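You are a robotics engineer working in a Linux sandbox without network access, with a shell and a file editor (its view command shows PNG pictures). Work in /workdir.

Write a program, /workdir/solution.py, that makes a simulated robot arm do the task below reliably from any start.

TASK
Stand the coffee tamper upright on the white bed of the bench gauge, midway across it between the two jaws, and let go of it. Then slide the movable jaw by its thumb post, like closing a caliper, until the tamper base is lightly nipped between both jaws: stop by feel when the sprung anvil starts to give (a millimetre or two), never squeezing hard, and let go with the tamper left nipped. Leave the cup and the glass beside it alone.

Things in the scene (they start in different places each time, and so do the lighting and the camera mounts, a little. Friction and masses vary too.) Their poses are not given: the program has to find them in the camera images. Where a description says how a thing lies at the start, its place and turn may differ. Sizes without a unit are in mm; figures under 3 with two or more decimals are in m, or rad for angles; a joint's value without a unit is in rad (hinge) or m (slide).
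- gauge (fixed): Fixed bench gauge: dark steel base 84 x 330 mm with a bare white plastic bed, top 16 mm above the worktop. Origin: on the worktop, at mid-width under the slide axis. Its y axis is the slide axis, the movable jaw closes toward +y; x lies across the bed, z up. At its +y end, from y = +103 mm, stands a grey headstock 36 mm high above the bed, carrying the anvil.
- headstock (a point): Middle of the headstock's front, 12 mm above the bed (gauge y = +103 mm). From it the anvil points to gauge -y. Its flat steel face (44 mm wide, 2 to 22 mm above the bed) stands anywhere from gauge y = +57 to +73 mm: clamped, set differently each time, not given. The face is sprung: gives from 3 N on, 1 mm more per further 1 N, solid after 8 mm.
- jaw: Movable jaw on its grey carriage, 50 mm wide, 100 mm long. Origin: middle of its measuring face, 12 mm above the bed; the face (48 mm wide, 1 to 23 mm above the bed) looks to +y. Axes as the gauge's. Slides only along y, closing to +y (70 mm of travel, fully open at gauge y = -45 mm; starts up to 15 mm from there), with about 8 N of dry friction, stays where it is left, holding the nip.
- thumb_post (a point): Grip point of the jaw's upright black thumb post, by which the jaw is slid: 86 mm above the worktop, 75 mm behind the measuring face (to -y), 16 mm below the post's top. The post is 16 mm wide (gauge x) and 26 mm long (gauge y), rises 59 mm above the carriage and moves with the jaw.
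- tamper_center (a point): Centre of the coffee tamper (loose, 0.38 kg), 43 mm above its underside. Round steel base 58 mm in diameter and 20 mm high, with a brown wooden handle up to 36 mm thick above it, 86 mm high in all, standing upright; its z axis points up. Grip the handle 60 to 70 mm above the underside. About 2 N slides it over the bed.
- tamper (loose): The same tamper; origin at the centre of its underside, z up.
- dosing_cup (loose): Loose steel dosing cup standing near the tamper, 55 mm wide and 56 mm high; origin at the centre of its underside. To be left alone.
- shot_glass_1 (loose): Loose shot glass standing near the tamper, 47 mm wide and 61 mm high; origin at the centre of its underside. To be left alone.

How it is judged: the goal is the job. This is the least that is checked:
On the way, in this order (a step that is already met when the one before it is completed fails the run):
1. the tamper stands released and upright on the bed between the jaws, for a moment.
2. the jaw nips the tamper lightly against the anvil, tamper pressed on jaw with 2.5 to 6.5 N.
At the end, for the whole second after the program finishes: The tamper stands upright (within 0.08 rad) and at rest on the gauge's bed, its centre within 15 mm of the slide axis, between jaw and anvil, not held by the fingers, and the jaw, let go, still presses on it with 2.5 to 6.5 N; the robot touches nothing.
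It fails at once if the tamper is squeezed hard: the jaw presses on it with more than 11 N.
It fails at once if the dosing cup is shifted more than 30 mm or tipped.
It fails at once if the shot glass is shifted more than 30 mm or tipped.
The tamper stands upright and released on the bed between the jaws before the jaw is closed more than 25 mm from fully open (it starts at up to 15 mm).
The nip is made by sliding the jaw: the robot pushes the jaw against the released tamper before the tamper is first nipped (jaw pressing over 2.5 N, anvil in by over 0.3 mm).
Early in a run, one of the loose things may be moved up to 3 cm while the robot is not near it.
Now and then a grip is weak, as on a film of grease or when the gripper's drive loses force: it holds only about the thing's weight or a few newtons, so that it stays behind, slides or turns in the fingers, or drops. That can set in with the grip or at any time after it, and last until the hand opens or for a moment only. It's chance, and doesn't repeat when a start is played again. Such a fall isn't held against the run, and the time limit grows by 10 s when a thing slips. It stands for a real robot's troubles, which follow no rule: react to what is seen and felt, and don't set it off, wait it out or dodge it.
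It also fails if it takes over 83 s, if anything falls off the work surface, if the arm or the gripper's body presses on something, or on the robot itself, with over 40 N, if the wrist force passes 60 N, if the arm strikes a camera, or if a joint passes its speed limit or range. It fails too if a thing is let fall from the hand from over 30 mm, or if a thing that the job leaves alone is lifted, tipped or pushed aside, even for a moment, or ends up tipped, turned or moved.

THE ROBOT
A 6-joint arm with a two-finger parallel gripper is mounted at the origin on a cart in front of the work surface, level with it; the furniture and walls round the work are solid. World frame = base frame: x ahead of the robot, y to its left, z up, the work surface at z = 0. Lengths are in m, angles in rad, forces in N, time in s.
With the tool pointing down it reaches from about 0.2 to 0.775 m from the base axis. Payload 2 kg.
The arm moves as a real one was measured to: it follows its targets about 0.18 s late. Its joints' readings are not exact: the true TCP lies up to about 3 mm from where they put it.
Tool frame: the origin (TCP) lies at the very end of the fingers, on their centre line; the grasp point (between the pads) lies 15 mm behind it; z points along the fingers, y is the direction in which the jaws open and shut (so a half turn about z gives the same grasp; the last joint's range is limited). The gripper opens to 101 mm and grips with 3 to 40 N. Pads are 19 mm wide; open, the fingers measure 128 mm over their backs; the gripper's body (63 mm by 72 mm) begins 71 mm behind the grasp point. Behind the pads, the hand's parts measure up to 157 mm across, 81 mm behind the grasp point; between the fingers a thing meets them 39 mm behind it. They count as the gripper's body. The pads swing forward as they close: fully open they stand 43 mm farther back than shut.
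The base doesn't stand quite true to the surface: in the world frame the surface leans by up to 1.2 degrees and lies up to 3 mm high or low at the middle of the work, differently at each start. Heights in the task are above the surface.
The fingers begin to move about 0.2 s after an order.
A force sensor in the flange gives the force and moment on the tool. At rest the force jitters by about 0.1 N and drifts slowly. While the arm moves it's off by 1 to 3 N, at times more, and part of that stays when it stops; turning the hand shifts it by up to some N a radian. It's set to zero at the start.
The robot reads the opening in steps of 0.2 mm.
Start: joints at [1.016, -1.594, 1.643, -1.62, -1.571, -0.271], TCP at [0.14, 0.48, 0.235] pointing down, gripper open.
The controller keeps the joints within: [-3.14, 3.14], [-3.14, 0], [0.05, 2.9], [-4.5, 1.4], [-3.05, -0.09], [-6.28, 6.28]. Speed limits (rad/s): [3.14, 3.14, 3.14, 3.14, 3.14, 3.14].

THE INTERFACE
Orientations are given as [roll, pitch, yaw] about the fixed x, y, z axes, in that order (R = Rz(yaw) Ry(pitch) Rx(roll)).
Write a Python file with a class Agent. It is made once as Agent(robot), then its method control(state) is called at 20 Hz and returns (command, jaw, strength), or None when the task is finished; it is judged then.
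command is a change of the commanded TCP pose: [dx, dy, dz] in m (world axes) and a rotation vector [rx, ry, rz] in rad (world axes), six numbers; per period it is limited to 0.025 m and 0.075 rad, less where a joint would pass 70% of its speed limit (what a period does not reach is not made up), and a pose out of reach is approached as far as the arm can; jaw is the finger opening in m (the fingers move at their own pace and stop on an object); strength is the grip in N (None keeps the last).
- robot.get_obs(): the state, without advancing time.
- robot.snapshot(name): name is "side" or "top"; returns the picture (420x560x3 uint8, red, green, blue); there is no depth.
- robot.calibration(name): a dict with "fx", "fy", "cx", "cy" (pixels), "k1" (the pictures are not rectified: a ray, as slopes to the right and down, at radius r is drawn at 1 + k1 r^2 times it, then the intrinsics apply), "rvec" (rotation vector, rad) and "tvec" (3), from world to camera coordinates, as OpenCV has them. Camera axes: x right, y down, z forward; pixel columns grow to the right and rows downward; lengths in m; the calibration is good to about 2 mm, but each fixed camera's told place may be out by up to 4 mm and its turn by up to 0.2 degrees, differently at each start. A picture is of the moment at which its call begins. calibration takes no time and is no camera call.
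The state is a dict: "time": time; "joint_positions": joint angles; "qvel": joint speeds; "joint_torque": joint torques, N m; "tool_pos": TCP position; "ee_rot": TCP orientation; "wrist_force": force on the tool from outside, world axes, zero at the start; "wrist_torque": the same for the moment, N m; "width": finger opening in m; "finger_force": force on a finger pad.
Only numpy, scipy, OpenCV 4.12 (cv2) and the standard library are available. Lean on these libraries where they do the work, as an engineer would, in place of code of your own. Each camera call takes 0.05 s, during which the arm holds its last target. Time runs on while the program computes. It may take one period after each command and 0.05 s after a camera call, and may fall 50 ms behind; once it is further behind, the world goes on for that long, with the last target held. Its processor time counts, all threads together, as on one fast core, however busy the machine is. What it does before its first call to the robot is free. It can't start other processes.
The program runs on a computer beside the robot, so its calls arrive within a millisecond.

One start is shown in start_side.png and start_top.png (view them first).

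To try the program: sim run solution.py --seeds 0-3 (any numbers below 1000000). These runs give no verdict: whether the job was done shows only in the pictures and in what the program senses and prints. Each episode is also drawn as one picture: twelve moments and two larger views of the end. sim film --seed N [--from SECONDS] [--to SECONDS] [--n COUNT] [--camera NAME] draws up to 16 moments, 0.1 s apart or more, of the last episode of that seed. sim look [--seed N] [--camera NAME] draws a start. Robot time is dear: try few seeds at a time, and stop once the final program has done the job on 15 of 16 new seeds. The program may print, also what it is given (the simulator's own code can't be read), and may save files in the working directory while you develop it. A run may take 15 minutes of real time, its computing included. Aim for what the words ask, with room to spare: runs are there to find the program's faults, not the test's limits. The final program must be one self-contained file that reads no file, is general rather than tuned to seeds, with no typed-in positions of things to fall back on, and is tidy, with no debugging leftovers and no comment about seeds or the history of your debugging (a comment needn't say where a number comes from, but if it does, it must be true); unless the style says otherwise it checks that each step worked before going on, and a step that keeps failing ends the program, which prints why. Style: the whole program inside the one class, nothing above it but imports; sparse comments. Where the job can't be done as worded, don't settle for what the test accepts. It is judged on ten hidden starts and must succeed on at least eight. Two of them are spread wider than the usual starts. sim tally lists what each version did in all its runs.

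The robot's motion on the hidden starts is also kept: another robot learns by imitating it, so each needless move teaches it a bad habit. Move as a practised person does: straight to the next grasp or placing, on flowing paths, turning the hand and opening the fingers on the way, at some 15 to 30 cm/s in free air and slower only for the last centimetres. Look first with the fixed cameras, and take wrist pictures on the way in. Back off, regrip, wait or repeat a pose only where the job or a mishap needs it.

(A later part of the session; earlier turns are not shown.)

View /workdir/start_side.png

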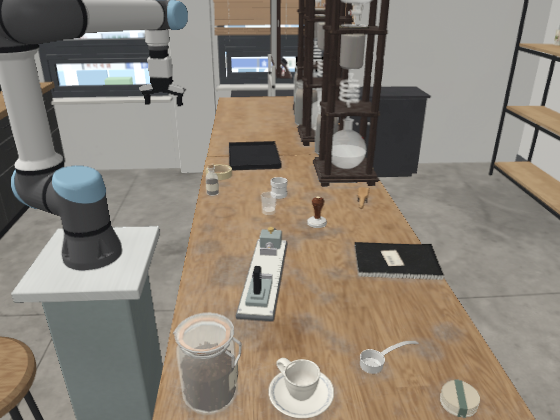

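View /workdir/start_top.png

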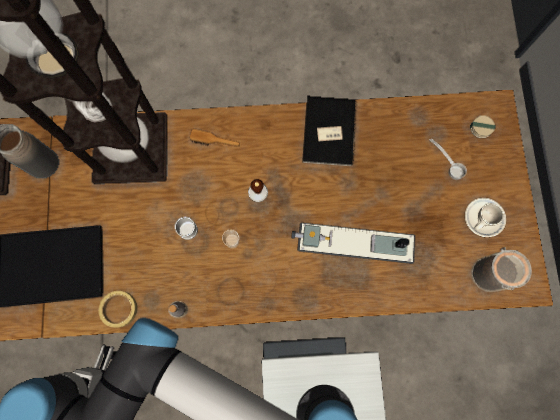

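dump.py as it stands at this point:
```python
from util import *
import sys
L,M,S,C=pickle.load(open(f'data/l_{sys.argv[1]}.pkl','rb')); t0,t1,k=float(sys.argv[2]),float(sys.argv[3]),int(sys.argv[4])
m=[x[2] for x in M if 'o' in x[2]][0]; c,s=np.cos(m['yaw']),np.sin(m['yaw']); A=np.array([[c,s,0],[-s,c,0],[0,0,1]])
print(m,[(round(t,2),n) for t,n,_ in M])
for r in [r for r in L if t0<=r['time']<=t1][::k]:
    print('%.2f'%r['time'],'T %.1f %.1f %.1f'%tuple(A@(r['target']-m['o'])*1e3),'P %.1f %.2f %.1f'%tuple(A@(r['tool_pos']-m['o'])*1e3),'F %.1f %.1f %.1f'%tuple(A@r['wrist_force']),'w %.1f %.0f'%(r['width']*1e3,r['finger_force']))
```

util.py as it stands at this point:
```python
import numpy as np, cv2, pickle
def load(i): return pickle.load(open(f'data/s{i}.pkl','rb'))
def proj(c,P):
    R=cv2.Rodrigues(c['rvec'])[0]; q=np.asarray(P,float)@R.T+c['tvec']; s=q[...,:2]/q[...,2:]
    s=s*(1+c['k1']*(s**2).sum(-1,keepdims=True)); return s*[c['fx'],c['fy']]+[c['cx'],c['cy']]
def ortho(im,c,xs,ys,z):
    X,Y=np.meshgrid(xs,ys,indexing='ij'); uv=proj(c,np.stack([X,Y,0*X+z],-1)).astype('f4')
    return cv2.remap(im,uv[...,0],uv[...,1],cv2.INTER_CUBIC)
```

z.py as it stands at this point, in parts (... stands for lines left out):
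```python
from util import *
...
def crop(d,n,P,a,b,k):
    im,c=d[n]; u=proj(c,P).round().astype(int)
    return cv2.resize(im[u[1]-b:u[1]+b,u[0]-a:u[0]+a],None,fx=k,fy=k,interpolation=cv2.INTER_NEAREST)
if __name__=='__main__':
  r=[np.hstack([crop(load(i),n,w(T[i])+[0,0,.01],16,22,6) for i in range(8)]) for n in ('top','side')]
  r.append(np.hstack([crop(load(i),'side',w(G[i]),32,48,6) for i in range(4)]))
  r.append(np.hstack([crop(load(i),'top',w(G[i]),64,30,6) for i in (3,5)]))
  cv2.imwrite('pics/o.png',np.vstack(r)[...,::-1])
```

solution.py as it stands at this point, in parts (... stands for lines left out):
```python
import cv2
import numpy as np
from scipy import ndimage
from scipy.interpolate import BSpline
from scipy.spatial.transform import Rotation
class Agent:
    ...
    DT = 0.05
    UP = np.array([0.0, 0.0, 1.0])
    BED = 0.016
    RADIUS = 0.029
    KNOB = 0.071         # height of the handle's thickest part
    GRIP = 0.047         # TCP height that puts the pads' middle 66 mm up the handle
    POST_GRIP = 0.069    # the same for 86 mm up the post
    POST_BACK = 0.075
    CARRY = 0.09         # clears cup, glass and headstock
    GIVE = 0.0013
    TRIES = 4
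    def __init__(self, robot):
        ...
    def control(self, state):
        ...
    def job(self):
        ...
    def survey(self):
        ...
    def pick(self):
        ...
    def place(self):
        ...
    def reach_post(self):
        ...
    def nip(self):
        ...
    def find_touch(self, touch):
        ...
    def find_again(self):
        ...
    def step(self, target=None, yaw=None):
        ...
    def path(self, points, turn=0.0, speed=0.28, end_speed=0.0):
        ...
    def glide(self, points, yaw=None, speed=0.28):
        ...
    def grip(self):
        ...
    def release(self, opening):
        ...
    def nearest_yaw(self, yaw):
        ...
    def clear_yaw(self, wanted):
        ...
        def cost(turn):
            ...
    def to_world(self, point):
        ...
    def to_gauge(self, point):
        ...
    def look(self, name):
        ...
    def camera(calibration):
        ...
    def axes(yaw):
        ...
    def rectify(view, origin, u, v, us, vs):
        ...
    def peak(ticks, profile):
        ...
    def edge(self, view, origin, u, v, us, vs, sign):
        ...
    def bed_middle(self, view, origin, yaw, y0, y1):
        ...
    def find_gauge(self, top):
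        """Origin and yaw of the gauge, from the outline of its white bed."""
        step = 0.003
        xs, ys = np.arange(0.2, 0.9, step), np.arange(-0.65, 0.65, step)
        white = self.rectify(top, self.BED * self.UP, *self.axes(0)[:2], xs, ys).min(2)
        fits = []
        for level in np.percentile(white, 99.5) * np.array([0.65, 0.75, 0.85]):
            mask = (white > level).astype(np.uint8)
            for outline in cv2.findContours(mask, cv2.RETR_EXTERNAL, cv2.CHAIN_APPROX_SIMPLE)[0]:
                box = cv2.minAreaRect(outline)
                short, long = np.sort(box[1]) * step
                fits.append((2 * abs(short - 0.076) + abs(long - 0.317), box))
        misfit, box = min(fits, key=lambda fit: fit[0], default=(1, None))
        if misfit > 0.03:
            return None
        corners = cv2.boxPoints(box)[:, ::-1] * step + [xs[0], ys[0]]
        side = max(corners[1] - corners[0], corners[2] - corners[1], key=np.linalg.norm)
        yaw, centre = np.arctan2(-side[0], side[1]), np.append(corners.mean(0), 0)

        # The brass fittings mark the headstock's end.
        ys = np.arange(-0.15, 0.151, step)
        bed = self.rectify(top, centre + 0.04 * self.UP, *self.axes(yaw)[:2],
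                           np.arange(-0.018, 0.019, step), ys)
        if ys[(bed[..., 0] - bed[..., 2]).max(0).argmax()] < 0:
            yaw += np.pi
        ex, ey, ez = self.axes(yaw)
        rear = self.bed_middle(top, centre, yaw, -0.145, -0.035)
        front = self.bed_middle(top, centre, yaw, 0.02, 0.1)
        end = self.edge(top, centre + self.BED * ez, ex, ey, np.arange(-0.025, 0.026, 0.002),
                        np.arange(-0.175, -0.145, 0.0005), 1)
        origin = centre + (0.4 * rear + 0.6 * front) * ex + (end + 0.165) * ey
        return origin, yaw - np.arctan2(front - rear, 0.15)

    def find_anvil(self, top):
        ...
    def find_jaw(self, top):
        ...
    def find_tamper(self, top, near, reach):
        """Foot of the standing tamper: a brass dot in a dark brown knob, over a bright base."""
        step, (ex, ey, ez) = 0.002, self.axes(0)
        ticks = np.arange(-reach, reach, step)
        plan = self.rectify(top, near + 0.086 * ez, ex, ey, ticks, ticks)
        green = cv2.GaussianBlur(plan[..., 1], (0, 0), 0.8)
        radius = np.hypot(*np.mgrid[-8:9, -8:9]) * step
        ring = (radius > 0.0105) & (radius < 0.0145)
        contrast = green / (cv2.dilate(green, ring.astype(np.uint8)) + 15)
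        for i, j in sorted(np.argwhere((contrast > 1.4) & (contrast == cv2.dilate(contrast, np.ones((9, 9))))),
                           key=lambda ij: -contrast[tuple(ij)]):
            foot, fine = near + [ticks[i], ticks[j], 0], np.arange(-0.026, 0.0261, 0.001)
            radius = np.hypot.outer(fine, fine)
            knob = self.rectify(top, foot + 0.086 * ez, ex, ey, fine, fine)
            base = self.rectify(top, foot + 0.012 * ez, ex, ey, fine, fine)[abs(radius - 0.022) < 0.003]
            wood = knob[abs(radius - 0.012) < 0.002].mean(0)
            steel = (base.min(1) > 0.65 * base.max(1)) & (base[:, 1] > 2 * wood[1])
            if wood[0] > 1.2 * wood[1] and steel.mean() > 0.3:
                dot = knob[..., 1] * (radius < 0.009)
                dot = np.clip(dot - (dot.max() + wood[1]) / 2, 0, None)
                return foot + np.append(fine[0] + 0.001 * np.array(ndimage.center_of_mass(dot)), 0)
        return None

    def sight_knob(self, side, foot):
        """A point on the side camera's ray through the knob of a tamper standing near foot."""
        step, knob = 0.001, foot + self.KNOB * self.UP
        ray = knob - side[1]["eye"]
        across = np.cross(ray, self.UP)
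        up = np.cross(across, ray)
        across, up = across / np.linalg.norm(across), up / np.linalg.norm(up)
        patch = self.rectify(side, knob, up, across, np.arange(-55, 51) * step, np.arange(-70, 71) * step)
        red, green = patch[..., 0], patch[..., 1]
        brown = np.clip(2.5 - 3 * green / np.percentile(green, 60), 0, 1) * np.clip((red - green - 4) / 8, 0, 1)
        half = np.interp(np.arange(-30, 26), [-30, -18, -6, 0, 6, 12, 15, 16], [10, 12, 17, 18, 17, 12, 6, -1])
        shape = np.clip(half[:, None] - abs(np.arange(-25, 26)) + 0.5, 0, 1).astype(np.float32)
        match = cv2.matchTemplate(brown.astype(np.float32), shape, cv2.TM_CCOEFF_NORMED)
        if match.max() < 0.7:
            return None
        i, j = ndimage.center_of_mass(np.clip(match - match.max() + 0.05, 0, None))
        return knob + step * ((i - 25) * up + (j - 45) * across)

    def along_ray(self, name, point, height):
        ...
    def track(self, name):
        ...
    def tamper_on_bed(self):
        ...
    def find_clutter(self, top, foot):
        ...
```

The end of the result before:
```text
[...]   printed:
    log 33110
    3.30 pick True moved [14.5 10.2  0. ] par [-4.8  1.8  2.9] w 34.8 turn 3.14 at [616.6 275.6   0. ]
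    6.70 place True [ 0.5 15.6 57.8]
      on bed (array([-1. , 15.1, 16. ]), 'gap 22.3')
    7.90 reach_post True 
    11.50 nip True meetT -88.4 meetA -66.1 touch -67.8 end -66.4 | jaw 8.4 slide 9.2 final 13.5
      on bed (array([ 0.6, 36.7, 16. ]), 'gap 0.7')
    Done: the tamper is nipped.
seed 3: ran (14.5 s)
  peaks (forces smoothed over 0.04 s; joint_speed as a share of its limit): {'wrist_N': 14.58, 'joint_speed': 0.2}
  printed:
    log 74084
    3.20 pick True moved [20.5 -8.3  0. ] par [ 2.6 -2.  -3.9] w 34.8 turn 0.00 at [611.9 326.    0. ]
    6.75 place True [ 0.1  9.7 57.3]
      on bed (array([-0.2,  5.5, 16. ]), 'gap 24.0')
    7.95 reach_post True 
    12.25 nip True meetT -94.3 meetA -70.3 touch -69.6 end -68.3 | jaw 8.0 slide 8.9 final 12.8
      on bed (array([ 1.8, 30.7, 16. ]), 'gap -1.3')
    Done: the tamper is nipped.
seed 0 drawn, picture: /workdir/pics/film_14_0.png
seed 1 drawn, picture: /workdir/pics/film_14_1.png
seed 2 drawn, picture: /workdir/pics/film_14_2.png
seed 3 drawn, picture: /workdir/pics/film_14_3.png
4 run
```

```bash
cd /workdir; python3 dump.py 33110 1.5 4 2; python3 dump.py 33110 5 12.2 1 | tail -n +2; python3 dump.py 74084 10 12.7 1 | tail -n +2; sim film --seed 2 --from 2 --to 9 --n 16 --camera side
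```

View /workdir/pics/film_14_2.png

```text
{'o': array([ 0.47466861, -0.03053142,  0.0013055 ]), 'yaw': np.float64(-0.2894079223190977)} [(0.0, 'pick'), (3.3, 'place'), (6.7, 'reach_post'), (7.9, 'nip')]
1.50 T -98.9 354.8 183.8 P -173.8 354.25 195.6 F -1.1 0.5 -0.6 w 77.9 0
1.65 T -58.1 348.8 175.5 P -124.7 356.01 188.2 F 0.2 1.9 -0.5 w 77.9 0
1.75 T -31.2 344.8 169.2 P -97.0 354.23 183.4 F -0.8 0.6 -0.5 w 77.9 0
1.90 T 8.7 338.8 157.5 P -53.7 348.55 174.3 F -0.7 1.6 0.9 w 77.9 0
2.00 T 34.1 335.1 146.4 P -28.2 345.09 168.3 F -3.3 3.1 0.1 w 77.9 0
2.15 T 46.4 333.2 111.4 P 12.9 338.80 154.8 F -0.7 1.6 -0.2 w 77.9 0
2.25 T 46.4 333.2 89.8 P 31.6 336.14 140.0 F -1.7 1.5 1.5 w 77.9 0
2.40 T 46.4 333.2 64.3 P 43.4 333.79 106.8 F -1.8 2.5 -0.4 w 77.9 0
2.50 T 46.4 333.2 53.6 P 45.8 333.63 87.9 F -1.5 2.1 -0.4 w 77.9 0
2.60 T 46.4 333.2 47.5 P 46.2 333.37 70.3 F -1.3 2.1 0.3 w 77.9 0
2.70 T 46.4 333.2 47.0 P 46.3 333.26 58.1 F -1.5 1.9 0.3 w 77.9 0
2.80 T 46.4 333.2 47.0 P 46.3 333.19 51.1 F -1.8 2.5 -0.6 w 77.9 0
2.90 T 46.4 333.2 47.0 P 46.3 333.20 48.4 F -2.3 2.7 -0.9 w 77.9 0
3.00 T 46.4 333.2 47.0 P 46.4 333.23 47.4 F -1.5 2.4 -0.7 w 66.7 0
3.10 T 46.4 333.2 47.0 P 46.4 333.25 47.1 F -1.6 2.2 -0.8 w 54.0 0
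3.20 T 46.4 333.2 47.0 P 46.4 333.25 47.0 F -1.5 2.2 -0.4 w 41.2 0
3.30 T 46.4 333.2 49.0 P 46.6 333.32 47.4 F -1.7 1.4 3.4 w 34.8 27
3.40 T 46.4 333.2 59.0 P 46.5 333.28 47.5 F -0.6 2.7 -1.9 w 34.8 28
3.50 T 46.4 333.2 77.0 P 46.0 333.03 50.0 F -1.4 1.6 -4.1 w 34.8 28
3.60 T 46.4 333.2 103.0 P 46.0 333.02 59.1 F -1.4 2.2 -4.2 w 34.8 28
3.70 T 45.2 325.0 126.6 P 46.2 333.11 75.6 F -1.7 2.1 -4.4 w 34.8 28
3.80 T 41.3 297.9 132.1 P 46.4 332.34 98.3 F -1.6 5.0 -1.9 w 34.8 28
3.90 T 37.2 270.3 134.6 P 45.1 321.57 117.4 F -1.7 4.6 -1.4 w 34.8 28
4.00 T 33.2 242.7 135.9 P 42.1 300.42 127.6 F -0.9 4.4 -2.9 w 34.8 28
5.00 T 0.0 15.6 94.7 P 3.3 32.55 126.2 F -2.6 0.8 -4.3 w 34.8 28
5.05 T -0.0 15.6 87.8 P 2.2 25.77 120.3 F -2.6 0.6 -2.8 w 34.8 28
5.10 T 0.0 15.6 82.0 P 1.4 21.58 113.1 F -1.1 0.9 -4.3 w 34.8 28
5.15 T 0.0 15.6 77.2 P 0.9 19.08 105.6 F -1.9 1.2 -3.4 w 34.8 28
5.20 T 0.0 15.6 73.6 P 0.5 17.62 98.3 F -2.1 1.9 -4.2 w 34.8 28
5.25 T 0.0 15.6 71.2 P 0.2 16.78 91.6 F -1.4 2.6 -4.0 w 34.8 28
5.30 T 0.0 15.6 71.0 P 0.0 16.30 85.7 F -2.3 2.8 -4.2 w 34.8 28
5.35 T 0.0 15.6 70.2 P -0.1 16.02 80.8 F -2.6 2.4 -3.6 w 34.8 28
5.40 T 0.0 15.6 69.5 P -0.2 15.87 77.0 F -2.1 2.9 -3.5 w 34.8 28
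5.45 T 0.0 15.6 68.7 P -0.3 15.78 74.4 F -1.9 2.4 -4.0 w 34.8 28
5.50 T 0.0 15.6 68.0 P -0.3 15.72 72.6 F -2.3 2.1 -3.4 w 34.8 28
5.55 T 0.0 15.6 67.2 P -0.2 15.70 71.2 F -2.1 2.2 -3.3 w 34.8 28
5.60 T 0.0 15.6 66.5 P -0.2 15.68 70.1 F -1.9 2.8 -3.3 w 34.8 28
5.65 T 0.0 15.6 65.7 P -0.3 15.68 69.1 F -1.9 2.7 -3.3 w 34.8 28
5.70 T 0.0 15.6 65.0 P -0.2 15.66 68.2 F -1.3 2.4 -2.6 w 34.8 28
5.75 T 0.0 15.6 64.2 P -0.3 15.67 67.4 F -1.5 1.9 -3.0 w 34.8 28
5.80 T 0.0 15.6 63.5 P -0.2 15.67 66.6 F -1.7 2.2 -2.6 w 34.8 28
5.85 T 0.0 15.6 62.7 P -0.2 15.67 65.9 F -1.8 1.9 -2.6 w 34.8 28
5.90 T 0.0 15.6 62.0 P -0.2 15.66 65.1 F -2.2 2.5 -2.7 w 34.8 28
5.95 T 0.0 15.6 61.2 P -0.2 15.67 64.3 F -2.1 2.7 -3.1 w 34.8 28
6.00 T 0.0 15.6 60.5 P -0.2 15.67 63.6 F -1.9 2.6 -3.0 w 34.8 28
6.05 T 0.0 15.6 59.7 P -0.2 15.67 62.8 F -2.4 2.7 -2.8 w 34.8 28
6.10 T 0.0 15.6 59.0 P -0.2 15.67 62.1 F -1.9 3.1 -3.4 w 34.8 28
6.15 T 0.0 15.6 58.2 P -0.2 15.66 61.3 F -1.7 3.1 -3.1 w 34.8 28
6.20 T 0.0 15.6 57.5 P -0.2 15.67 60.6 F -1.1 2.8 -3.2 w 34.8 28
6.25 T 0.0 15.6 56.7 P -0.2 15.67 59.8 F -0.9 2.3 -3.3 w 34.8 28
6.30 T 0.0 15.6 56.0 P -0.2 15.66 59.1 F -0.3 1.9 -3.6 w 34.8 28
6.35 T 0.0 15.6 55.2 P -0.2 15.66 58.3 F -1.1 2.3 -3.4 w 34.8 28
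6.40 T 0.0 15.6 57.9 P 0.0 15.60 57.9 F -6.7 1.7 15.7 w 34.8 29
6.45 T 0.0 15.6 57.9 P 0.5 15.60 57.8 F -9.5 1.6 25.0 w 34.8 30
6.50 T 0.0 15.6 57.9 P 0.7 15.59 57.8 F -8.1 1.1 19.2 w 34.8 30
6.55 T 0.0 15.6 57.9 P 0.5 15.60 57.9 F -5.6 1.4 11.4 w 34.8 29
6.60 T 0.0 15.6 57.9 P 0.4 15.60 58.0 F -4.4 1.0 6.6 w 34.8 29
6.65 T 0.0 15.6 57.9 P 0.1 15.64 57.8 F -2.3 2.4 -0.2 w 39.9 0
6.70 T 0.0 15.6 59.9 P 0.0 15.65 57.8 F -2.0 2.3 0.0 w 46.2 0
6.75 T 0.0 15.6 63.9 P 0.0 15.65 57.8 F -1.9 2.6 -0.0 w 52.4 0
6.80 T 0.0 15.6 69.9 P -0.0 15.65 58.1 F -1.4 2.5 -0.5 w 58.9 0
6.85 T -0.0 15.6 77.9 P -0.1 15.65 59.1 F -1.4 2.5 -0.3 w 61.9 0
6.90 T 0.0 15.6 87.9 P -0.2 15.64 61.3 F -2.1 2.3 -1.1 w 61.9 0
6.95 T 0.0 15.6 99.9 P -0.2 15.64 65.1 F -1.8 2.7 -0.7 w 61.9 0
7.00 T -0.0 12.4 112.6 P -0.2 15.64 70.6 F -1.2 1.8 -0.9 w 61.9 0
7.05 T 0.0 -1.0 116.3 P -0.1 15.62 77.9 F -1.9 2.8 -1.3 w 61.9 0
7.10 T -0.0 -14.9 117.8 P 0.1 15.19 86.9 F -2.1 3.5 -0.3 w 61.9 0
7.15 T -0.0 -28.9 118.5 P 0.5 12.65 96.4 F -0.6 4.4 1.2 w 61.9 0
7.20 T 0.0 -42.9 118.8 P 0.7 6.67 104.2 F -2.4 3.8 0.4 w 61.9 0
7.25 T -0.0 -56.9 118.7 P 0.8 -2.27 109.7 F -2.3 3.1 1.4 w 61.9 0
7.30 T 0.0 -70.9 118.2 P 0.9 -13.22 113.3 F -1.1 3.2 1.0 w 61.9 0
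7.35 T -0.0 -83.9 117.1 P 0.9 -25.43 115.6 F -2.8 3.7 0.2 w 61.9 0
7.40 T -0.0 -95.7 115.2 P 0.9 -38.37 116.8 F -2.3 3.0 0.4 w 61.9 0
7.45 T -0.0 -105.8 111.3 P 0.9 -51.62 117.4 F -1.7 2.3 -0.4 w 61.9 0
7.50 T 0.0 -109.1 102.6 P 0.9 -64.72 117.1 F -1.3 2.5 -0.2 w 61.9 0
7.55 T -0.0 -109.1 93.8 P 0.9 -77.21 116.1 F -2.0 1.7 1.3 w 61.9 0
7.60 T 0.0 -108.5 78.3 P 0.9 -88.10 113.6 F -1.2 1.1 1.5 w 61.9 0
7.70 T 0.0 -108.5 72.9 P 0.5 -101.39 103.7 F -1.6 1.9 -0.7 w 61.9 0
7.75 T 0.0 -108.5 68.6 P 0.6 -104.60 98.1 F -1.4 1.9 0.4 w 61.9 0
7.80 T 0.0 -108.5 65.5 P 0.5 -106.38 90.8 F -2.1 2.0 0.0 w 61.9 0
7.85 T 0.0 -108.5 63.8 P 0.3 -107.31 83.7 F -2.5 1.5 -0.6 w 61.9 0
7.90 T 0.0 -108.5 63.8 P 0.2 -107.84 77.7 F -2.5 1.0 -0.6 w 61.9 0
7.95 T 0.0 -108.5 63.8 P 0.0 -108.11 72.8 F -2.3 1.6 -0.0 w 61.9 0
8.00 T 0.0 -108.5 63.8 P -0.1 -108.27 69.3 F -1.3 2.2 -0.1 w 61.9 0
8.05 T 0.0 -108.5 63.8 P -0.1 -108.37 67.1 F -1.6 3.3 0.2 w 61.9 0
8.10 T 0.0 -108.5 63.8 P -0.0 -108.44 65.7 F -1.6 2.4 0.9 w 61.9 0
8.15 T 0.0 -108.5 63.8 P -0.0 -108.47 64.9 F -1.7 2.3 0.2 w 57.0 0
8.20 T 0.0 -108.5 63.8 P -0.0 -108.48 64.4 F -1.7 2.5 0.1 w 50.7 0
8.25 T 0.0 -108.5 63.8 P -0.0 -108.51 64.1 F -2.2 2.5 0.1 w 44.3 0
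8.30 T 0.0 -108.5 63.8 P -0.0 -108.52 64.0 F -2.2 2.6 0.0 w 38.0 0
8.35 T 0.0 -108.5 63.8 P -0.0 -108.53 63.9 F -2.9 -0.4 5.2 w 31.7 4
8.40 T 0.0 -108.5 63.8 P 0.2 -109.51 64.3 F -7.5 -1.4 20.4 w 25.8 19
8.45 T -0.0 -106.0 63.9 P 0.3 -109.45 64.5 F -6.2 -4.6 11.9 w 25.7 29
8.50 T -0.1 -103.5 64.0 P 0.3 -109.43 64.5 F -6.2 -4.6 12.3 w 25.7 29
8.55 T -0.1 -101.0 64.1 P 0.3 -109.20 64.5 F -6.1 -6.4 11.3 w 25.7 29
8.60 T -0.2 -98.5 64.2 P 0.3 -108.30 64.5 F -5.5 -6.4 10.3 w 25.7 29
8.65 T -0.2 -96.0 64.3 P 0.2 -106.77 64.5 F -4.9 -6.7 9.8 w 25.5 29
8.70 T -0.2 -93.5 64.4 P 0.2 -104.84 64.6 F -4.9 -6.4 7.9 w 25.5 30
8.75 T -0.2 -91.0 64.5 P 0.2 -102.65 64.6 F -3.4 -6.3 6.1 w 25.5 30
8.80 T -0.3 -88.5 64.5 P 0.2 -100.33 64.7 F -2.4 -6.8 6.3 w 25.5 30
8.85 T -0.3 -86.0 64.6 P 0.1 -97.93 64.7 F -3.1 -5.9 5.8 w 25.5 30
8.90 T -0.3 -83.6 64.6 P 0.1 -95.49 64.8 F -1.9 -5.7 4.2 w 25.5 30
8.95 T -0.3 -81.6 64.6 P 0.1 -93.01 64.8 F -2.6 -5.8 3.0 w 25.5 30
9.00 T -0.3 -79.9 64.7 P 0.1 -90.53 64.9 F -2.6 -6.1 3.8 w 25.5 30
9.05 T -0.3 -78.4 64.7 P 0.1 -88.14 64.9 F -2.1 -6.2 3.6 w 25.5 30
9.10 T -0.3 -77.2 64.8 P 0.1 -85.97 64.9 F -2.2 -6.5 3.4 w 25.5 30
9.15 T -0.3 -76.1 64.8 P 0.0 -83.92 65.0 F -1.4 -7.7 2.4 w 25.5 30
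9.20 T -0.3 -75.2 64.8 P 0.0 -82.11 65.0 F -2.0 -7.0 2.0 w 25.5 30
9.25 T -0.3 -74.5 64.8 P 0.0 -80.52 65.0 F -1.5 -6.6 1.9 w 25.5 30
9.30 T -0.3 -73.8 64.8 P 0.0 -79.14 65.0 F -1.7 -7.0 2.2 w 25.5 30
9.35 T -0.3 -73.2 64.9 P -0.0 -77.95 65.1 F -1.5 -6.3 2.9 w 25.5 30
9.40 T -0.3 -72.8 64.9 P -0.0 -76.93 65.1 F -2.1 -6.6 2.4 w 25.5 30
9.45 T -0.3 -72.4 64.9 P -0.0 -76.07 65.1 F -1.9 -7.2 2.5 w 25.5 30
9.50 T -0.3 -72.0 64.9 P -0.0 -75.33 65.1 F -1.7 -7.2 2.0 w 25.5 31
9.55 T -0.3 -71.8 64.9 P -0.0 -74.70 65.1 F -1.9 -7.3 1.9 w 25.5 31
9.60 T -0.3 -71.5 65.0 P -0.0 -74.15 65.1 F -1.7 -7.3 1.6 w 25.5 31
9.65 T -0.3 -71.3 65.0 P -0.0 -73.70 65.2 F -1.3 -7.0 2.0 w 25.5 31
9.70 T -0.3 -71.1 65.0 P -0.0 -73.30 65.2 F -1.4 -6.9 1.5 w 25.5 31
9.75 T -0.3 -70.9 65.0 P -0.0 -72.97 65.2 F -1.2 -6.8 1.5 w 25.5 31
9.80 T -0.3 -70.7 65.0 P -0.0 -72.68 65.2 F -1.3 -6.9 1.0 w 25.5 31
9.85 T -0.3 -70.5 65.0 P -0.0 -72.43 65.2 F -1.4 -6.8 0.6 w 25.5 31
9.90 T -0.2 -70.3 65.0 P -0.1 -72.19 65.2 F -1.3 -6.9 0.0 w 25.5 31
9.95 T -0.2 -70.1 65.0 P -0.0 -71.98 65.2 F -1.4 -6.8 -0.2 w 25.5 31
10.00 T -0.2 -69.9 65.0 P -0.0 -71.76 65.2 F -1.3 -7.0 0.2 w 25.5 31
10.05 T -0.2 -69.7 65.0 P -0.0 -71.56 65.2 F -1.2 -6.9 0.4 w 25.5 31
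10.10 T -0.2 -69.5 65.0 P -0.1 -71.36 65.2 F -1.2 -6.9 -0.2 w 25.5 31
10.15 T -0.2 -69.3 65.0 P -0.0 -71.16 65.2 F -1.3 -7.1 -0.1 w 25.5 31
10.20 T -0.2 -69.1 65.0 P -0.0 -70.96 65.2 F -1.4 -7.1 0.3 w 25.5 31
10.25 T -0.2 -68.9 65.0 P -0.0 -70.75 65.2 F -1.4 -7.4 0.1 w 25.5 31
10.30 T -0.2 -68.7 65.0 P -0.0 -70.55 65.2 F -1.3 -7.1 0.2 w 25.5 31
10.35 T -0.2 -68.5 65.0 P -0.0 -70.36 65.2 F -1.7 -7.0 0.4 w 25.5 31
10.40 T -0.2 -68.3 65.0 P -0.0 -70.16 65.2 F -1.9 -7.1 0.7 w 25.5 31
10.45 T -0.2 -68.1 65.0 P -0.0 -69.96 65.2 F -1.7 -7.1 0.7 w 25.5 31
10.50 T -0.2 -67.9 65.0 P -0.0 -69.75 65.2 F -2.1 -7.2 0.6 w 25.5 31
10.55 T -0.2 -67.7 65.0 P -0.0 -69.55 65.2 F -2.0 -7.1 0.7 w 25.5 31
10.60 T -0.2 -67.5 65.1 P -0.0 -69.35 65.2 F -2.1 -7.4 0.9 w 25.5 31
10.65 T -0.2 -67.3 65.1 P -0.0 -69.15 65.2 F -1.7 -7.0 0.8 w 25.5 31
10.70 T -0.2 -67.1 65.1 P -0.0 -68.95 65.2 F -1.4 -6.4 0.9 w 25.5 31
10.75 T -0.2 -66.9 65.1 P -0.1 -68.75 65.2 F -1.4 -6.8 0.5 w 25.5 31
10.80 T -0.2 -66.7 65.1 P -0.0 -68.55 65.2 F -1.6 -7.0 1.1 w 25.5 31
10.85 T -0.2 -66.5 65.1 P -0.1 -68.35 65.2 F -1.6 -7.4 0.7 w 25.5 31
10.90 T -0.2 -66.3 65.1 P -0.0 -68.16 65.2 F -1.4 -7.2 0.8 w 25.5 31
10.95 T -0.2 -66.1 65.1 P -0.0 -67.98 65.3 F -1.4 -8.1 0.4 w 25.5 31
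11.00 T -0.2 -65.9 65.1 P -0.1 -67.87 65.3 F -1.3 -9.0 0.2 w 25.5 31
11.05 T -0.2 -65.7 65.1 P -0.0 -67.76 65.3 F -1.3 -9.9 0.1 w 25.5 31
11.10 T -0.2 -65.5 65.1 P -0.1 -67.66 65.3 F -1.5 -10.3 0.2 w 25.5 32
11.15 T -0.2 -65.3 65.1 P -0.1 -67.49 65.3 F -1.6 -10.2 0.0 w 25.5 32
11.20 T -0.2 -65.1 65.1 P -0.1 -67.32 65.3 F -1.8 -10.2 0.7 w 25.5 32
11.25 T -0.2 -65.1 65.1 P -0.0 -67.14 65.3 F -2.2 -10.5 0.6 w 25.5 32
11.30 T -0.2 -65.0 65.1 P -0.1 -66.96 65.3 F -2.0 -10.5 1.1 w 25.5 32
11.35 T -0.2 -65.0 65.1 P -0.1 -66.80 65.3 F -1.9 -11.0 0.9 w 25.5 32
11.40 T -0.2 -65.0 65.1 P -0.0 -66.68 65.3 F -2.0 -11.0 0.9 w 25.5 32
11.45 T -0.2 -65.0 65.1 P -0.1 -66.59 65.3 F -2.1 -11.4 0.6 w 25.5 32
11.50 T -0.2 -65.0 65.1 P -0.1 -66.53 65.3 F -2.0 -11.6 0.6 w 25.5 32
11.55 T -0.2 -65.0 65.1 P -0.1 -66.49 65.3 F -2.0 -11.3 0.5 w 25.5 32
11.60 T -0.2 -65.0 65.1 P -0.1 -66.46 65.3 F -2.1 -11.4 0.2 w 25.5 32
11.65 T -0.2 -65.0 65.1 P -0.1 -66.43 65.3 F -1.9 -11.6 0.3 w 25.5 32
11.70 T -0.2 -65.0 65.1 P -0.1 -66.42 65.3 F -1.8 -11.4 0.1 w 25.5 32
11.75 T -0.2 -65.0 65.1 P -0.2 -65.50 65.1 F -1.0 2.8 0.5 w 30.6 0
11.80 T -0.2 -65.0 67.1 P -0.2 -65.10 65.1 F -1.3 2.6 0.7 w 36.9 0
11.85 T -0.2 -65.0 71.1 P -0.2 -65.00 65.1 F -0.9 2.4 0.7 w 43.1 0
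11.90 T -0.2 -65.0 77.1 P -0.3 -64.96 65.4 F -1.1 2.2 0.6 w 49.6 0
11.95 T -0.2 -65.0 85.1 P -0.3 -64.94 66.4 F -1.0 2.4 0.5 w 54.5 0
12.00 T -0.2 -65.0 94.1 P -0.4 -64.93 68.6 F -0.9 1.9 -0.6 w 54.9 0
12.05 T -0.2 -65.0 102.0 P -0.4 -64.92 72.3 F -1.3 2.3 -1.4 w 54.9 0
12.10 T -0.2 -65.0 108.8 P -0.3 -64.94 77.7 F -2.3 2.8 -1.5 w 54.9 0
12.15 T -0.2 -65.0 114.5 P -0.2 -64.97 84.2 F -1.5 3.4 -0.8 w 54.9 0
12.20 T -0.2 -65.0 119.1 P -0.0 -64.99 91.3 F -1.0 1.6 -0.6 w 54.9 0
10.00 T -0.0 -74.0 63.9 P 0.1 -75.95 64.2 F 0.5 -11.6 -0.7 w 25.3 31
10.05 T -0.0 -73.8 63.9 P 0.1 -75.76 64.2 F 0.5 -11.3 -0.8 w 25.3 31
10.10 T -0.0 -73.6 63.9 P 0.0 -75.55 64.2 F 0.8 -11.2 -0.9 w 25.3 31
10.15 T -0.0 -73.4 63.9 P 0.1 -75.35 64.2 F 0.5 -11.6 -0.8 w 25.3 31
10.20 T -0.0 -73.2 63.9 P 0.1 -75.15 64.2 F 0.3 -11.8 -0.7 w 25.3 31
10.25 T -0.0 -73.0 63.9 P 0.1 -74.95 64.2 F 0.2 -12.0 -1.2 w 25.3 31
10.30 T -0.0 -72.8 63.9 P 0.1 -74.74 64.2 F 0.2 -12.1 -0.9 w 25.3 31
10.35 T -0.0 -72.6 63.9 P 0.0 -74.54 64.2 F -0.0 -12.0 -1.2 w 25.3 31
10.40 T -0.0 -72.4 63.9 P 0.1 -74.34 64.2 F -0.0 -11.7 -1.5 w 25.3 31
10.45 T -0.0 -72.2 63.9 P 0.1 -74.14 64.2 F -0.5 -11.6 -1.3 w 25.3 31
10.50 T -0.0 -72.0 63.9 P 0.0 -73.95 64.2 F -0.6 -11.6 -0.7 w 25.3 31
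10.55 T -0.0 -71.8 63.9 P 0.1 -73.76 64.2 F -0.3 -11.5 -1.1 w 25.3 31
10.60 T -0.0 -71.6 63.9 P 0.1 -73.55 64.2 F -0.2 -11.3 -1.2 w 25.3 31
10.65 T -0.0 -71.4 63.9 P 0.1 -73.36 64.2 F -0.3 -11.4 -1.7 w 25.3 31
10.70 T -0.0 -71.2 63.9 P 0.1 -73.14 64.2 F 0.1 -11.8 -1.4 w 25.3 31
10.75 T -0.0 -71.0 63.9 P 0.1 -72.95 64.2 F 0.3 -11.8 -1.6 w 25.3 31
10.80 T -0.0 -70.8 63.9 P 0.1 -72.74 64.2 F 0.1 -11.6 -1.2 w 25.3 31
10.85 T -0.0 -70.6 63.9 P 0.1 -72.54 64.2 F 0.2 -11.6 -1.1 w 25.3 31
10.90 T -0.0 -70.4 63.9 P 0.1 -72.35 64.2 F 0.0 -11.8 -0.9 w 25.3 31
10.95 T -0.0 -70.2 63.9 P 0.1 -72.13 64.2 F -0.1 -11.3 -1.0 w 25.3 31
11.00 T -0.0 -70.0 63.9 P 0.1 -71.95 64.2 F 0.3 -11.6 -0.8 w 25.3 31
11.05 T -0.0 -69.8 63.9 P 0.1 -71.75 64.2 F 0.1 -11.6 -0.7 w 25.3 31
11.10 T -0.0 -69.6 63.9 P 0.1 -71.56 64.2 F 0.3 -11.7 -0.9 w 25.3 31
11.15 T -0.0 -69.4 64.0 P 0.1 -71.35 64.2 F 0.4 -12.0 -0.9 w 25.3 31
11.20 T -0.0 -69.2 64.0 P 0.1 -71.14 64.2 F 0.3 -11.5 -0.8 w 25.3 31
11.25 T -0.0 -69.0 64.0 P 0.1 -70.95 64.2 F -0.1 -11.6 -1.1 w 25.3 31
11.30 T -0.0 -68.8 64.0 P 0.1 -70.75 64.2 F -0.0 -12.0 -1.6 w 25.3 31
11.35 T -0.0 -68.6 63.9 P 0.1 -70.55 64.2 F 0.0 -11.5 -1.5 w 25.3 31
11.40 T -0.0 -68.4 63.9 P 0.1 -70.35 64.2 F 0.0 -11.6 -1.4 w 25.3 31
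11.45 T -0.0 -68.2 63.9 P 0.1 -70.15 64.2 F -0.3 -11.3 -1.4 w 25.3 31
11.50 T -0.0 -68.0 63.9 P 0.1 -69.96 64.2 F -0.3 -11.9 -1.9 w 25.3 31
11.55 T -0.0 -67.8 63.9 P 0.1 -69.84 64.2 F -0.1 -13.0 -2.1 w 25.3 31
11.60 T -0.0 -67.6 63.9 P 0.0 -69.72 64.2 F -0.1 -13.9 -2.4 w 25.3 31
11.65 T -0.0 -67.4 63.9 P 0.0 -69.62 64.2 F 0.1 -14.5 -2.6 w 25.3 31
11.70 T -0.0 -67.2 63.9 P 0.1 -69.48 64.2 F -0.1 -14.8 -2.5 w 25.3 31
11.75 T -0.0 -67.0 63.9 P 0.0 -69.30 64.2 F -0.1 -14.9 -2.6 w 25.3 31
11.80 T -0.0 -67.0 63.9 P 0.1 -69.12 64.2 F -0.3 -15.0 -2.3 w 25.3 31
11.85 T -0.0 -66.9 63.8 P 0.1 -68.96 64.2 F -0.2 -15.3 -2.3 w 25.3 31
11.90 T -0.0 -66.9 63.8 P 0.1 -68.79 64.2 F -0.1 -15.3 -2.2 w 25.3 31
11.95 T -0.0 -66.9 63.8 P 0.0 -68.67 64.2 F 0.2 -15.2 -2.1 w 25.3 31
12.00 T -0.0 -66.8 63.8 P 0.1 -68.60 64.2 F 0.1 -15.2 -1.6 w 25.3 31
12.05 T -0.0 -66.8 63.8 P 0.1 -68.53 64.2 F -0.3 -15.5 -1.6 w 25.3 31
12.10 T -0.0 -66.8 63.8 P 0.1 -68.49 64.2 F -0.4 -15.6 -1.2 w 25.3 31
12.15 T -0.0 -66.7 63.8 P 0.1 -68.46 64.2 F -0.3 -15.5 -1.3 w 25.3 31
12.20 T -0.0 -66.7 63.8 P 0.0 -68.43 64.2 F -0.5 -15.5 -1.4 w 25.3 31
12.25 T -0.0 -66.7 63.8 P 0.1 -68.40 64.2 F -0.1 -15.7 -1.3 w 25.3 31
12.30 T -0.0 -66.7 63.8 P 0.1 -68.37 64.2 F -0.3 -15.6 -1.2 w 25.3 31
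12.35 T -0.0 -66.7 63.8 P 0.1 -68.34 64.2 F -0.1 -15.6 -1.2 w 25.3 31
12.40 T -0.0 -66.7 63.8 P 0.1 -68.33 64.2 F -0.2 -15.8 -1.1 w 25.3 31
12.45 T -0.0 -66.7 63.8 P 0.1 -68.32 64.2 F -0.3 -15.8 -1.1 w 25.3 31
12.50 T -0.0 -66.7 63.8 P -0.1 -67.30 63.9 F 0.1 -2.3 -1.3 w 30.4 0
12.55 T -0.0 -66.7 65.8 P -0.1 -66.85 63.8 F -0.3 -2.2 -1.1 w 36.7 0
12.60 T -0.0 -66.7 69.8 P -0.1 -66.77 63.8 F 0.1 -2.1 -1.1 w 43.1 0
12.65 T -0.0 -66.7 75.8 P -0.1 -66.70 64.0 F 0.0 -2.5 -1.6 w 49.4 0
12.70 T -0.0 -66.7 83.8 P -0.2 -66.67 65.0 F -0.5 -2.5 -1.7 w 54.5 0
picture: /workdir/pics/part_0_2.png
```

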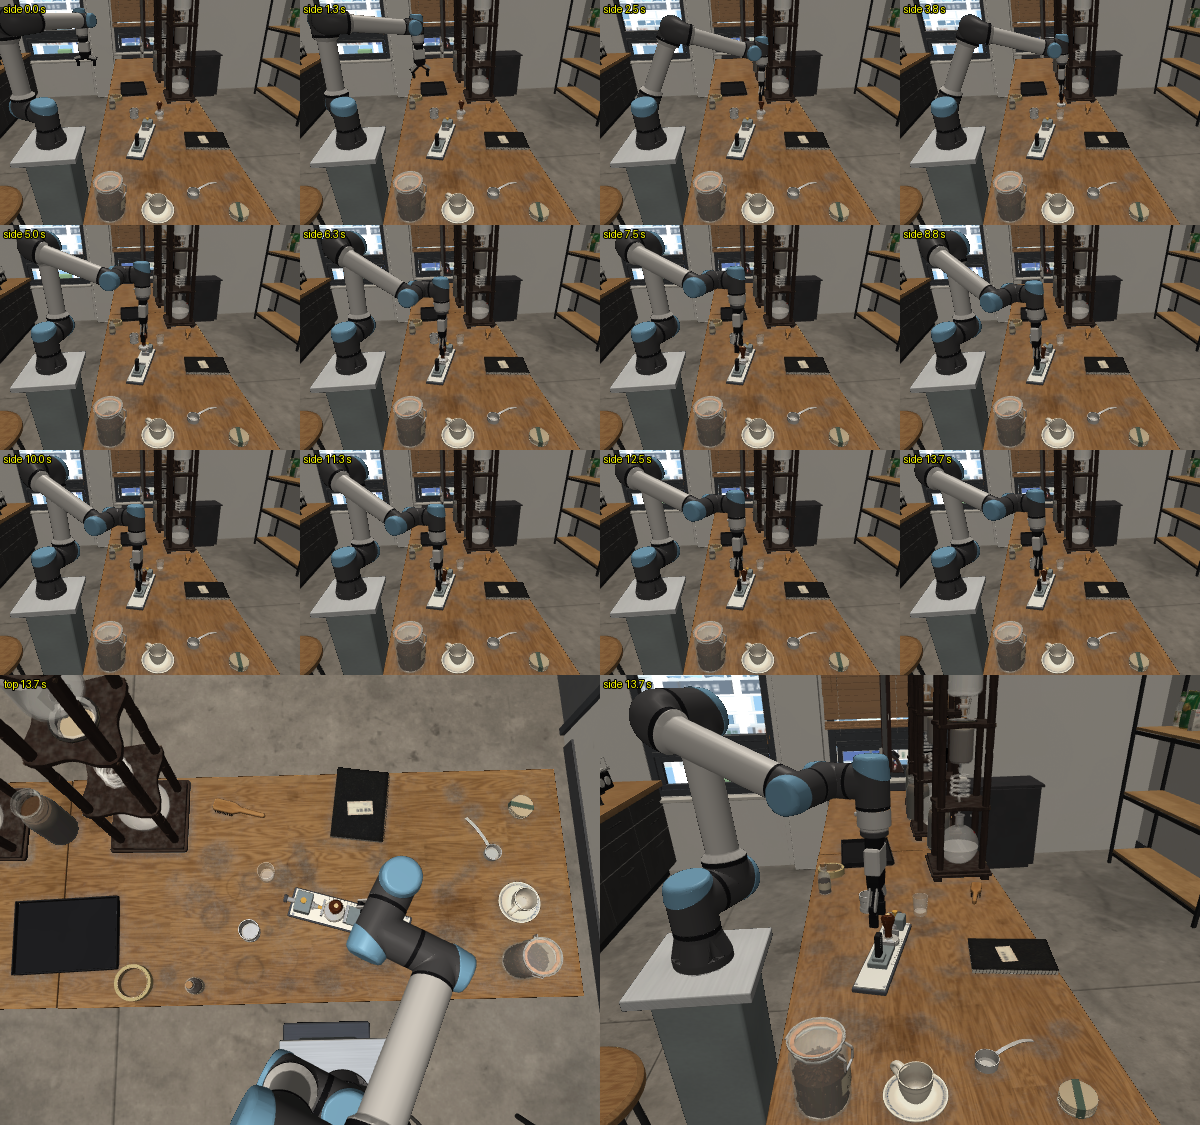

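```bash
cd /workdir; mkdir -p looks; for s in $(seq 100 159); do for c in top side; do p=$(sim look --seed $s --camera $c | awk '{print $2}'); mv $p looks/${c}_$s.png || break 2; done; done; ls looks | wc -l
cat > reg.py <<'E'
from util import *
import glob
sift=cv2.SIFT_create(contrastThreshold=.01); refs=[load(i) for i in (0,3,5)]
def und(c,uv):
    K=np.array([[c['fx'],0,c['cx']],[0,c['fy'],c['cy']],[0,0,1]]); D=np.array([c['k1'],0,0,0.])
    s=cv2.undistortPoints(uv.reshape(-1,1,2),K,D)[:,0]; R=cv2.Rodrigues(c['rvec'])[0]; e=-R.T@c['tvec']; r=np.c_[s,np.ones(len(s))]@R
    return e-r*(e[2]/r[:,2:]),K,D
F={n:[sift.detectAndCompute(r[n][0],None) for r in refs] for n in('top','side')}
for s in range(100,160):
    d={}
    for n in('top','side'):
        im=cv2.imread(f'looks/{n}_{s}.png')[...,::-1].copy(); k,de=sift.detectAndCompute(im,None); P=[];U=[]
        for r,(k0,d0) in zip(refs,F[n]):
            m=[a for a,b in cv2.BFMatcher().knnMatch(d0,de,k=2) if a.distance<.75*b.distance]
            p,K,D=und(r[n][1],np.array([k0[a.queryIdx].pt for a in m])); u=np.array([k[a.trainIdx].pt for a in m])
            ok=(p[:,0]>.27)&(p[:,0]<.88)&(abs(p[:,1])<.75); P.append(p[ok]);U.append(u[ok])
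        c=dict(r[n][1]); _,rv,tv,inl=cv2.solvePnPRansac(np.vstack(P),np.vstack(U),K,D,c['rvec'].copy(),c['tvec'].copy(),True,500,1.0)
        c.update(rvec=rv.ravel(),tvec=tv.ravel()); d[n]=(im,c)
    pickle.dump(d,open(f'data/s{s}.pkl','wb'))
E
python3 reg.py
cat > t2.py <<'E'
from util import *
import time
src=open('solution.py').read().replace('        if match.max() <','        self.m=match.max()\n        if match.max() <').replace('                dot = knob[..., 1] *','                self.q=(contrast[i,j],wood[0]/wood[1],steel.mean())\n                dot = knob[..., 1] *').replace('        if misfit >','        self.mf=misfit\n        if misfit >')
exec(src); np.set_printoptions(precision=1,suppress=True)
class R:
    def __init__(s,d): s.d=d
    def snapshot(s,n): return s.d[n][0]
    def calibration(s,n): return s.d[n][1]
    def get_obs(s): return load(0)['st']
if __name__=='__main__':
  o=[]
  for i in range(100,160):
    a=Agent(R(load(i)))
    try: a.survey()
    except RuntimeError as e: print(i,e); continue
    print(i,(a.origin[:2]*1e3).round(),'%.2f mf %.0f an %.1f jaw %.1f'%(a.gauge_yaw,a.mf*1e3,a.anvil*1e3,a.jaw*1e3),(a.tamper[:2]*1e3).round(),'q %.2f %.2f %.2f'%a.q,'m %.2f'%a.m,a.parallax*1e3,'%.1f'%(a.clear_yaw(a.gauge_yaw)-a.gauge_yaw))
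    from z import crop
    o.append(crop(load(i),'side',a.tamper+[0,0,.05],20,22,3))
  o+=[0*o[0]]*(60-len(o)); cv2.imwrite('pics/o.png',np.vstack([np.hstack(o[k:k+12]) for k in range(0,60,12)])[...,::-1])
E
python3 t2.py
```

View /workdir/pics/o.png

```text
120
100 [ 560. -160.] -0.32 mf 6 an 74.9 jaw -36.5 [534. 290.] q 2.53 1.79 0.67 m 0.94 [-13.1   1.4   0.7] 0.0
101 the tamper is not to be seen
102 [471. -50.] -0.14 mf 4 an 66.0 jaw -39.0 [410. 369.] q 3.19 1.96 0.77 m 0.81 [1.2 1.  2.4] -0.2
103 [ 600. -153.] 0.25 mf 7 an 65.2 jaw -44.3 [396. 183.] q 3.22 2.31 0.70 m 0.94 [-4.8  0.5  1.5] 0.0
104 [456. -64.] -0.26 mf 7 an 69.5 jaw -32.1 [532. 342.] q 2.86 2.10 0.40 m 0.94 [-16.7   2.4   3.4] 0.1
105 [483. -61.] 0.00 mf 4 an 63.6 jaw -41.4 [592. 162.] q 2.63 2.22 0.71 m 0.93 [-4.3  0.9  0.9] 0.0
106 the tamper is not to be seen
107 [ 603. -156.] 0.16 mf 3 an 61.5 jaw -45.1 [373. 318.] q 3.35 2.26 0.69 m 0.93 [-8.5  0.9  3. ] 0.0
108 [ 497. -140.] -0.10 mf 2 an 60.0 jaw -44.7 [590. 296.] q 2.92 2.18 0.77 m 0.95 [4.9 0.8 3.3] 0.0
109 [575. -83.] -0.12 mf 2 an 65.6 jaw -42.2 [587. 333.] q 2.97 2.25 0.74 m 0.93 [-3.3  1.7  3.5] 0.0
110 [551.   3.] -0.01 mf 4 an 60.6 jaw -34.0 [612. 282.] q 2.55 2.25 0.72 m 0.95 [-5.6  2.1  3.4] 0.0
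111 [461.   5.] 0.11 mf 1 an 69.4 jaw -44.1 [429. 364.] q 2.90 2.29 0.69 m 0.91 [-1.6  2.5  6.4] 0.0
112 [ 443. -153.] -0.34 mf 2 an 55.4 jaw -39.3 [499. 167.] q 2.92 2.33 0.71 m 0.95 [2.5 0.2 0.7] 0.0
113 [503. -90.] 0.07 mf 0 an 64.2 jaw -30.5 [464. 224.] q 2.82 2.04 0.69 m 0.94 [-5.8  1.2  2.2] 0.0
114 [ 574. -126.] 0.14 mf 2 an 65.3 jaw -35.7 [439. 133.] q 3.36 2.24 0.71 m 0.94 [-7.3  0.5  1. ] 0.0
115 [434. -11.] 0.22 mf 1 an 56.0 jaw -44.0 [378. 336.] q 2.83 2.12 0.71 m 0.92 [ 1.5 -3.4 -8. ] 0.0
116 [521. -48.] 0.31 mf 1 an 65.7 jaw -36.2 [513. 244.] q 2.95 1.90 0.69 m 0.93 [-1.3  0.8  1.7] 0.0
117 [422. -36.] -0.10 mf 1 an 66.1 jaw -40.3 [706. 137.] q 2.54 2.12 0.70 m 0.91 [-4.9  1.4  0.9] 0.0
118 [543.   6.] -0.20 mf 3 an 65.7 jaw -44.8 [421. 354.] q 2.95 2.22 0.62 m 0.93 [7. 2. 5.] 0.0
119 [584. -63.] -0.25 mf 1 an 70.4 jaw -44.2 [410. 452.] q 2.86 2.21 0.72 m 0.87 [-5.2  2.   5.2] 0.0
120 [ 560. -119.] 0.10 mf 1 an 64.6 jaw -37.5 [456. 416.] q 2.76 2.24 0.70 m 0.87 [-9.8  2.4  5.7] 0.0
121 [ 545. -182.] 0.05 mf 3 an 63.8 jaw -34.3 [542. 360.] q 2.64 1.88 0.72 m 0.93 [-3.3  1.7  3.7] 0.0
122 [476.  -8.] -0.21 mf 2 an 70.7 jaw -37.6 [616. 273.] q 2.22 1.78 0.72 m 0.94 [-4.9  1.5  2.1] -0.2
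123 [511. -44.] -0.22 mf 3 an 60.9 jaw -33.6 [667. 153.] q 2.52 2.20 0.60 m 0.94 [-9.9  2.4  1.2] 0.0
124 [437. -80.] 0.17 mf 2 an 67.0 jaw -29.8 [468. 260.] q 2.97 2.25 0.71 m 0.93 [2.6 1.1 2.7] 0.0
125 [597. -71.] -0.22 mf 6 an 57.4 jaw -33.0 [528. 306.] q 2.49 1.81 0.67 m 0.95 [-8.1  2.1  3.7] 0.0
126 [560.  35.] 0.33 mf 3 an 61.1 jaw -44.5 [493. 308.] q 3.25 2.25 0.70 m 0.94 [-6.9  0.8  1.1] 0.0
127 [ 535. -147.] 0.28 mf 4 an 56.3 jaw -37.5 [463. 416.] q 2.69 2.02 0.74 m 0.87 [-2.6  3.2  8.1] 0.0
128 [ 532. -127.] -0.07 mf 1 an 57.9 jaw -36.1 [656. 264.] q 2.97 2.19 0.77 m 0.82 [0.4 1.5 3.6] 0.0
129 [ 604. -178.] 0.27 mf 6 an 64.2 jaw -35.2 [490. 411.] q 2.94 2.28 0.55 m 0.80 [-13.9   3.5   7.5] 0.0
130 [ 460. -168.] -0.07 mf 2 an 67.9 jaw -39.0 [561. 121.] q 3.18 2.28 0.70 m 0.94 [-4.   0.5  0.2] 0.0
131 [ 588. -156.] -0.27 mf 2 an 56.8 jaw -32.3 [620. 358.] q 2.82 2.15 0.80 m 0.93 [-6.5  1.4  1.1] 0.0
132 the tamper is not to be seen
133 [460.  32.] 0.05 mf 2 an 66.7 jaw -42.4 [593. 251.] q 2.42 1.82 0.64 m 0.93 [-10.4   2.    1.6] 0.0
134 [547.  12.] 0.20 mf 2 an 61.5 jaw -33.2 [358. 210.] q 3.41 2.28 0.71 m 0.94 [3.1 1.3 2.7] 0.0
135 [483.  -1.] 0.34 mf 5 an 56.4 jaw -44.2 [560. 353.] q 2.51 1.97 0.74 m 0.94 [-2.6  1.9  4.2] 0.0
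136 [ 534. -144.] -0.09 mf 5 an 68.9 jaw -38.1 [509. 263.] q 3.23 2.18 0.67 m 0.95 [-9.2  1.5  2.4] 0.0
137 [ 424. -162.] 0.08 mf 5 an 61.2 jaw -39.6 [455. 179.] q 3.23 2.27 0.70 m 0.93 [-2.1  0.5  1.1] 0.0
138 [581. -64.] 0.30 mf 3 an 68.8 jaw -37.3 [448. 125.] q 2.79 1.78 0.70 m 0.93 [-5.5  0.6  0.9] 0.0
139 [ 557. -169.] -0.29 mf 3 an 72.7 jaw -43.2 [558. 245.] q 2.55 1.95 0.66 m 0.95 [-9.9  1.5  1.3] 0.0
140 [472.  -3.] -0.19 mf 2 an 70.0 jaw -37.7 [439. 392.] q 2.82 2.19 0.70 m 0.87 [-2.1 -2.8 -7.1] 0.0
141 [ 559. -146.] -0.23 mf 3 an 61.8 jaw -37.9 [454. 395.] q 2.66 2.40 0.72 m 0.88 [1.3 3.3 8.1] 0.0
142 [545. -87.] 0.31 mf 3 an 67.6 jaw -32.5 [652. 280.] q 2.31 1.96 0.72 m 0.76 [-9.   1.8  0.8] 0.0
143 [586. -79.] 0.11 mf 1 an 67.6 jaw -32.7 [478. 216.] q 2.96 1.97 0.70 m 0.95 [2.8 1.  2.4] 0.0
144 [522. -30.] -0.29 mf 2 an 60.8 jaw -44.5 [378. 293.] q 2.70 1.96 0.69 m 0.95 [3.3 1.3 2.8] 0.0
145 [ 535. -144.] -0.21 mf 3 an 70.7 jaw -35.1 [614. 304.] q 2.57 2.21 0.74 m 0.93 [-4.2  1.2  1.6] 0.0
146 [ 504. -185.] -0.12 mf 1 an 70.9 jaw -44.3 [563. 218.] q 2.84 1.92 0.66 m 0.91 [-10.4   1.9   2.1] -0.5
147 [424. -94.] 0.03 mf 4 an 66.8 jaw -41.3 [602. 306.] q 2.85 2.27 0.75 m 0.93 [-4.6  2.2  3.8] 0.0
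148 [457. -70.] 0.12 mf 5 an 60.9 jaw -31.6 [537. 278.] q 3.00 2.28 0.62 m 0.94 [-9.3  2.   2.7] 0.0
149 [ 474. -133.] 0.16 mf 4 an 61.6 jaw -43.2 [563. 138.] q 3.47 2.27 0.70 m 0.92 [-7.   1.6  1.7] 0.0
150 [476.  11.] -0.12 mf 1 an 67.9 jaw -34.9 [389. 161.] q 3.37 2.30 0.71 m 0.94 [2.2 0.5 0.9] 0.0
151 [574.  10.] 0.13 mf 3 an 63.0 jaw -39.4 [452. 161.] q 2.62 1.69 0.66 m 0.91 [-3.6  1.3  2.7] 0.0
152 [ 448. -188.] 0.03 mf 0 an 66.1 jaw -34.0 [342. 310.] q 3.22 2.30 0.70 m 0.95 [1.  1.1 2.5] 0.0
153 [511. -36.] 0.24 mf 3 an 61.8 jaw -31.9 [412. 323.] q 3.02 1.95 0.64 m 0.94 [-10.9   0.9   2.1] 0.0
154 [508. -21.] -0.21 mf 3 an 73.0 jaw -44.3 [542. 354.] q 2.99 2.31 0.70 m 0.90 [-9.3  2.1  3.5] 0.0
155 [472. -76.] 0.10 mf 5 an 56.7 jaw -35.3 [646. 293.] q 2.60 2.21 0.73 m 0.84 [-5.1  2.2  3.4] 0.0
156 [ 470. -152.] -0.30 mf 6 an 58.0 jaw -36.1 [601. 157.] q 3.04 2.30 0.70 m 0.94 [-1.9  1.4  2.7] 0.0
157 [589. -10.] -0.21 mf 11 an 57.0 jaw -32.9 [481. 368.] q 2.82 2.19 0.42 m 0.92 [-17.    2.5   5.1] -0.3
158 [554.  43.] 0.07 mf 3 an 72.4 jaw -30.7 [514. 310.] q 2.58 1.75 0.71 m 0.95 [-4.   1.2  2.4] 0.0
159 [ 424. -117.] -0.14 mf 12 an 83.4 jaw -38.2 [537. 253.] q 3.13 2.22 0.66 m 0.92 [-13.7   0.8  -0.5] 0.0
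```

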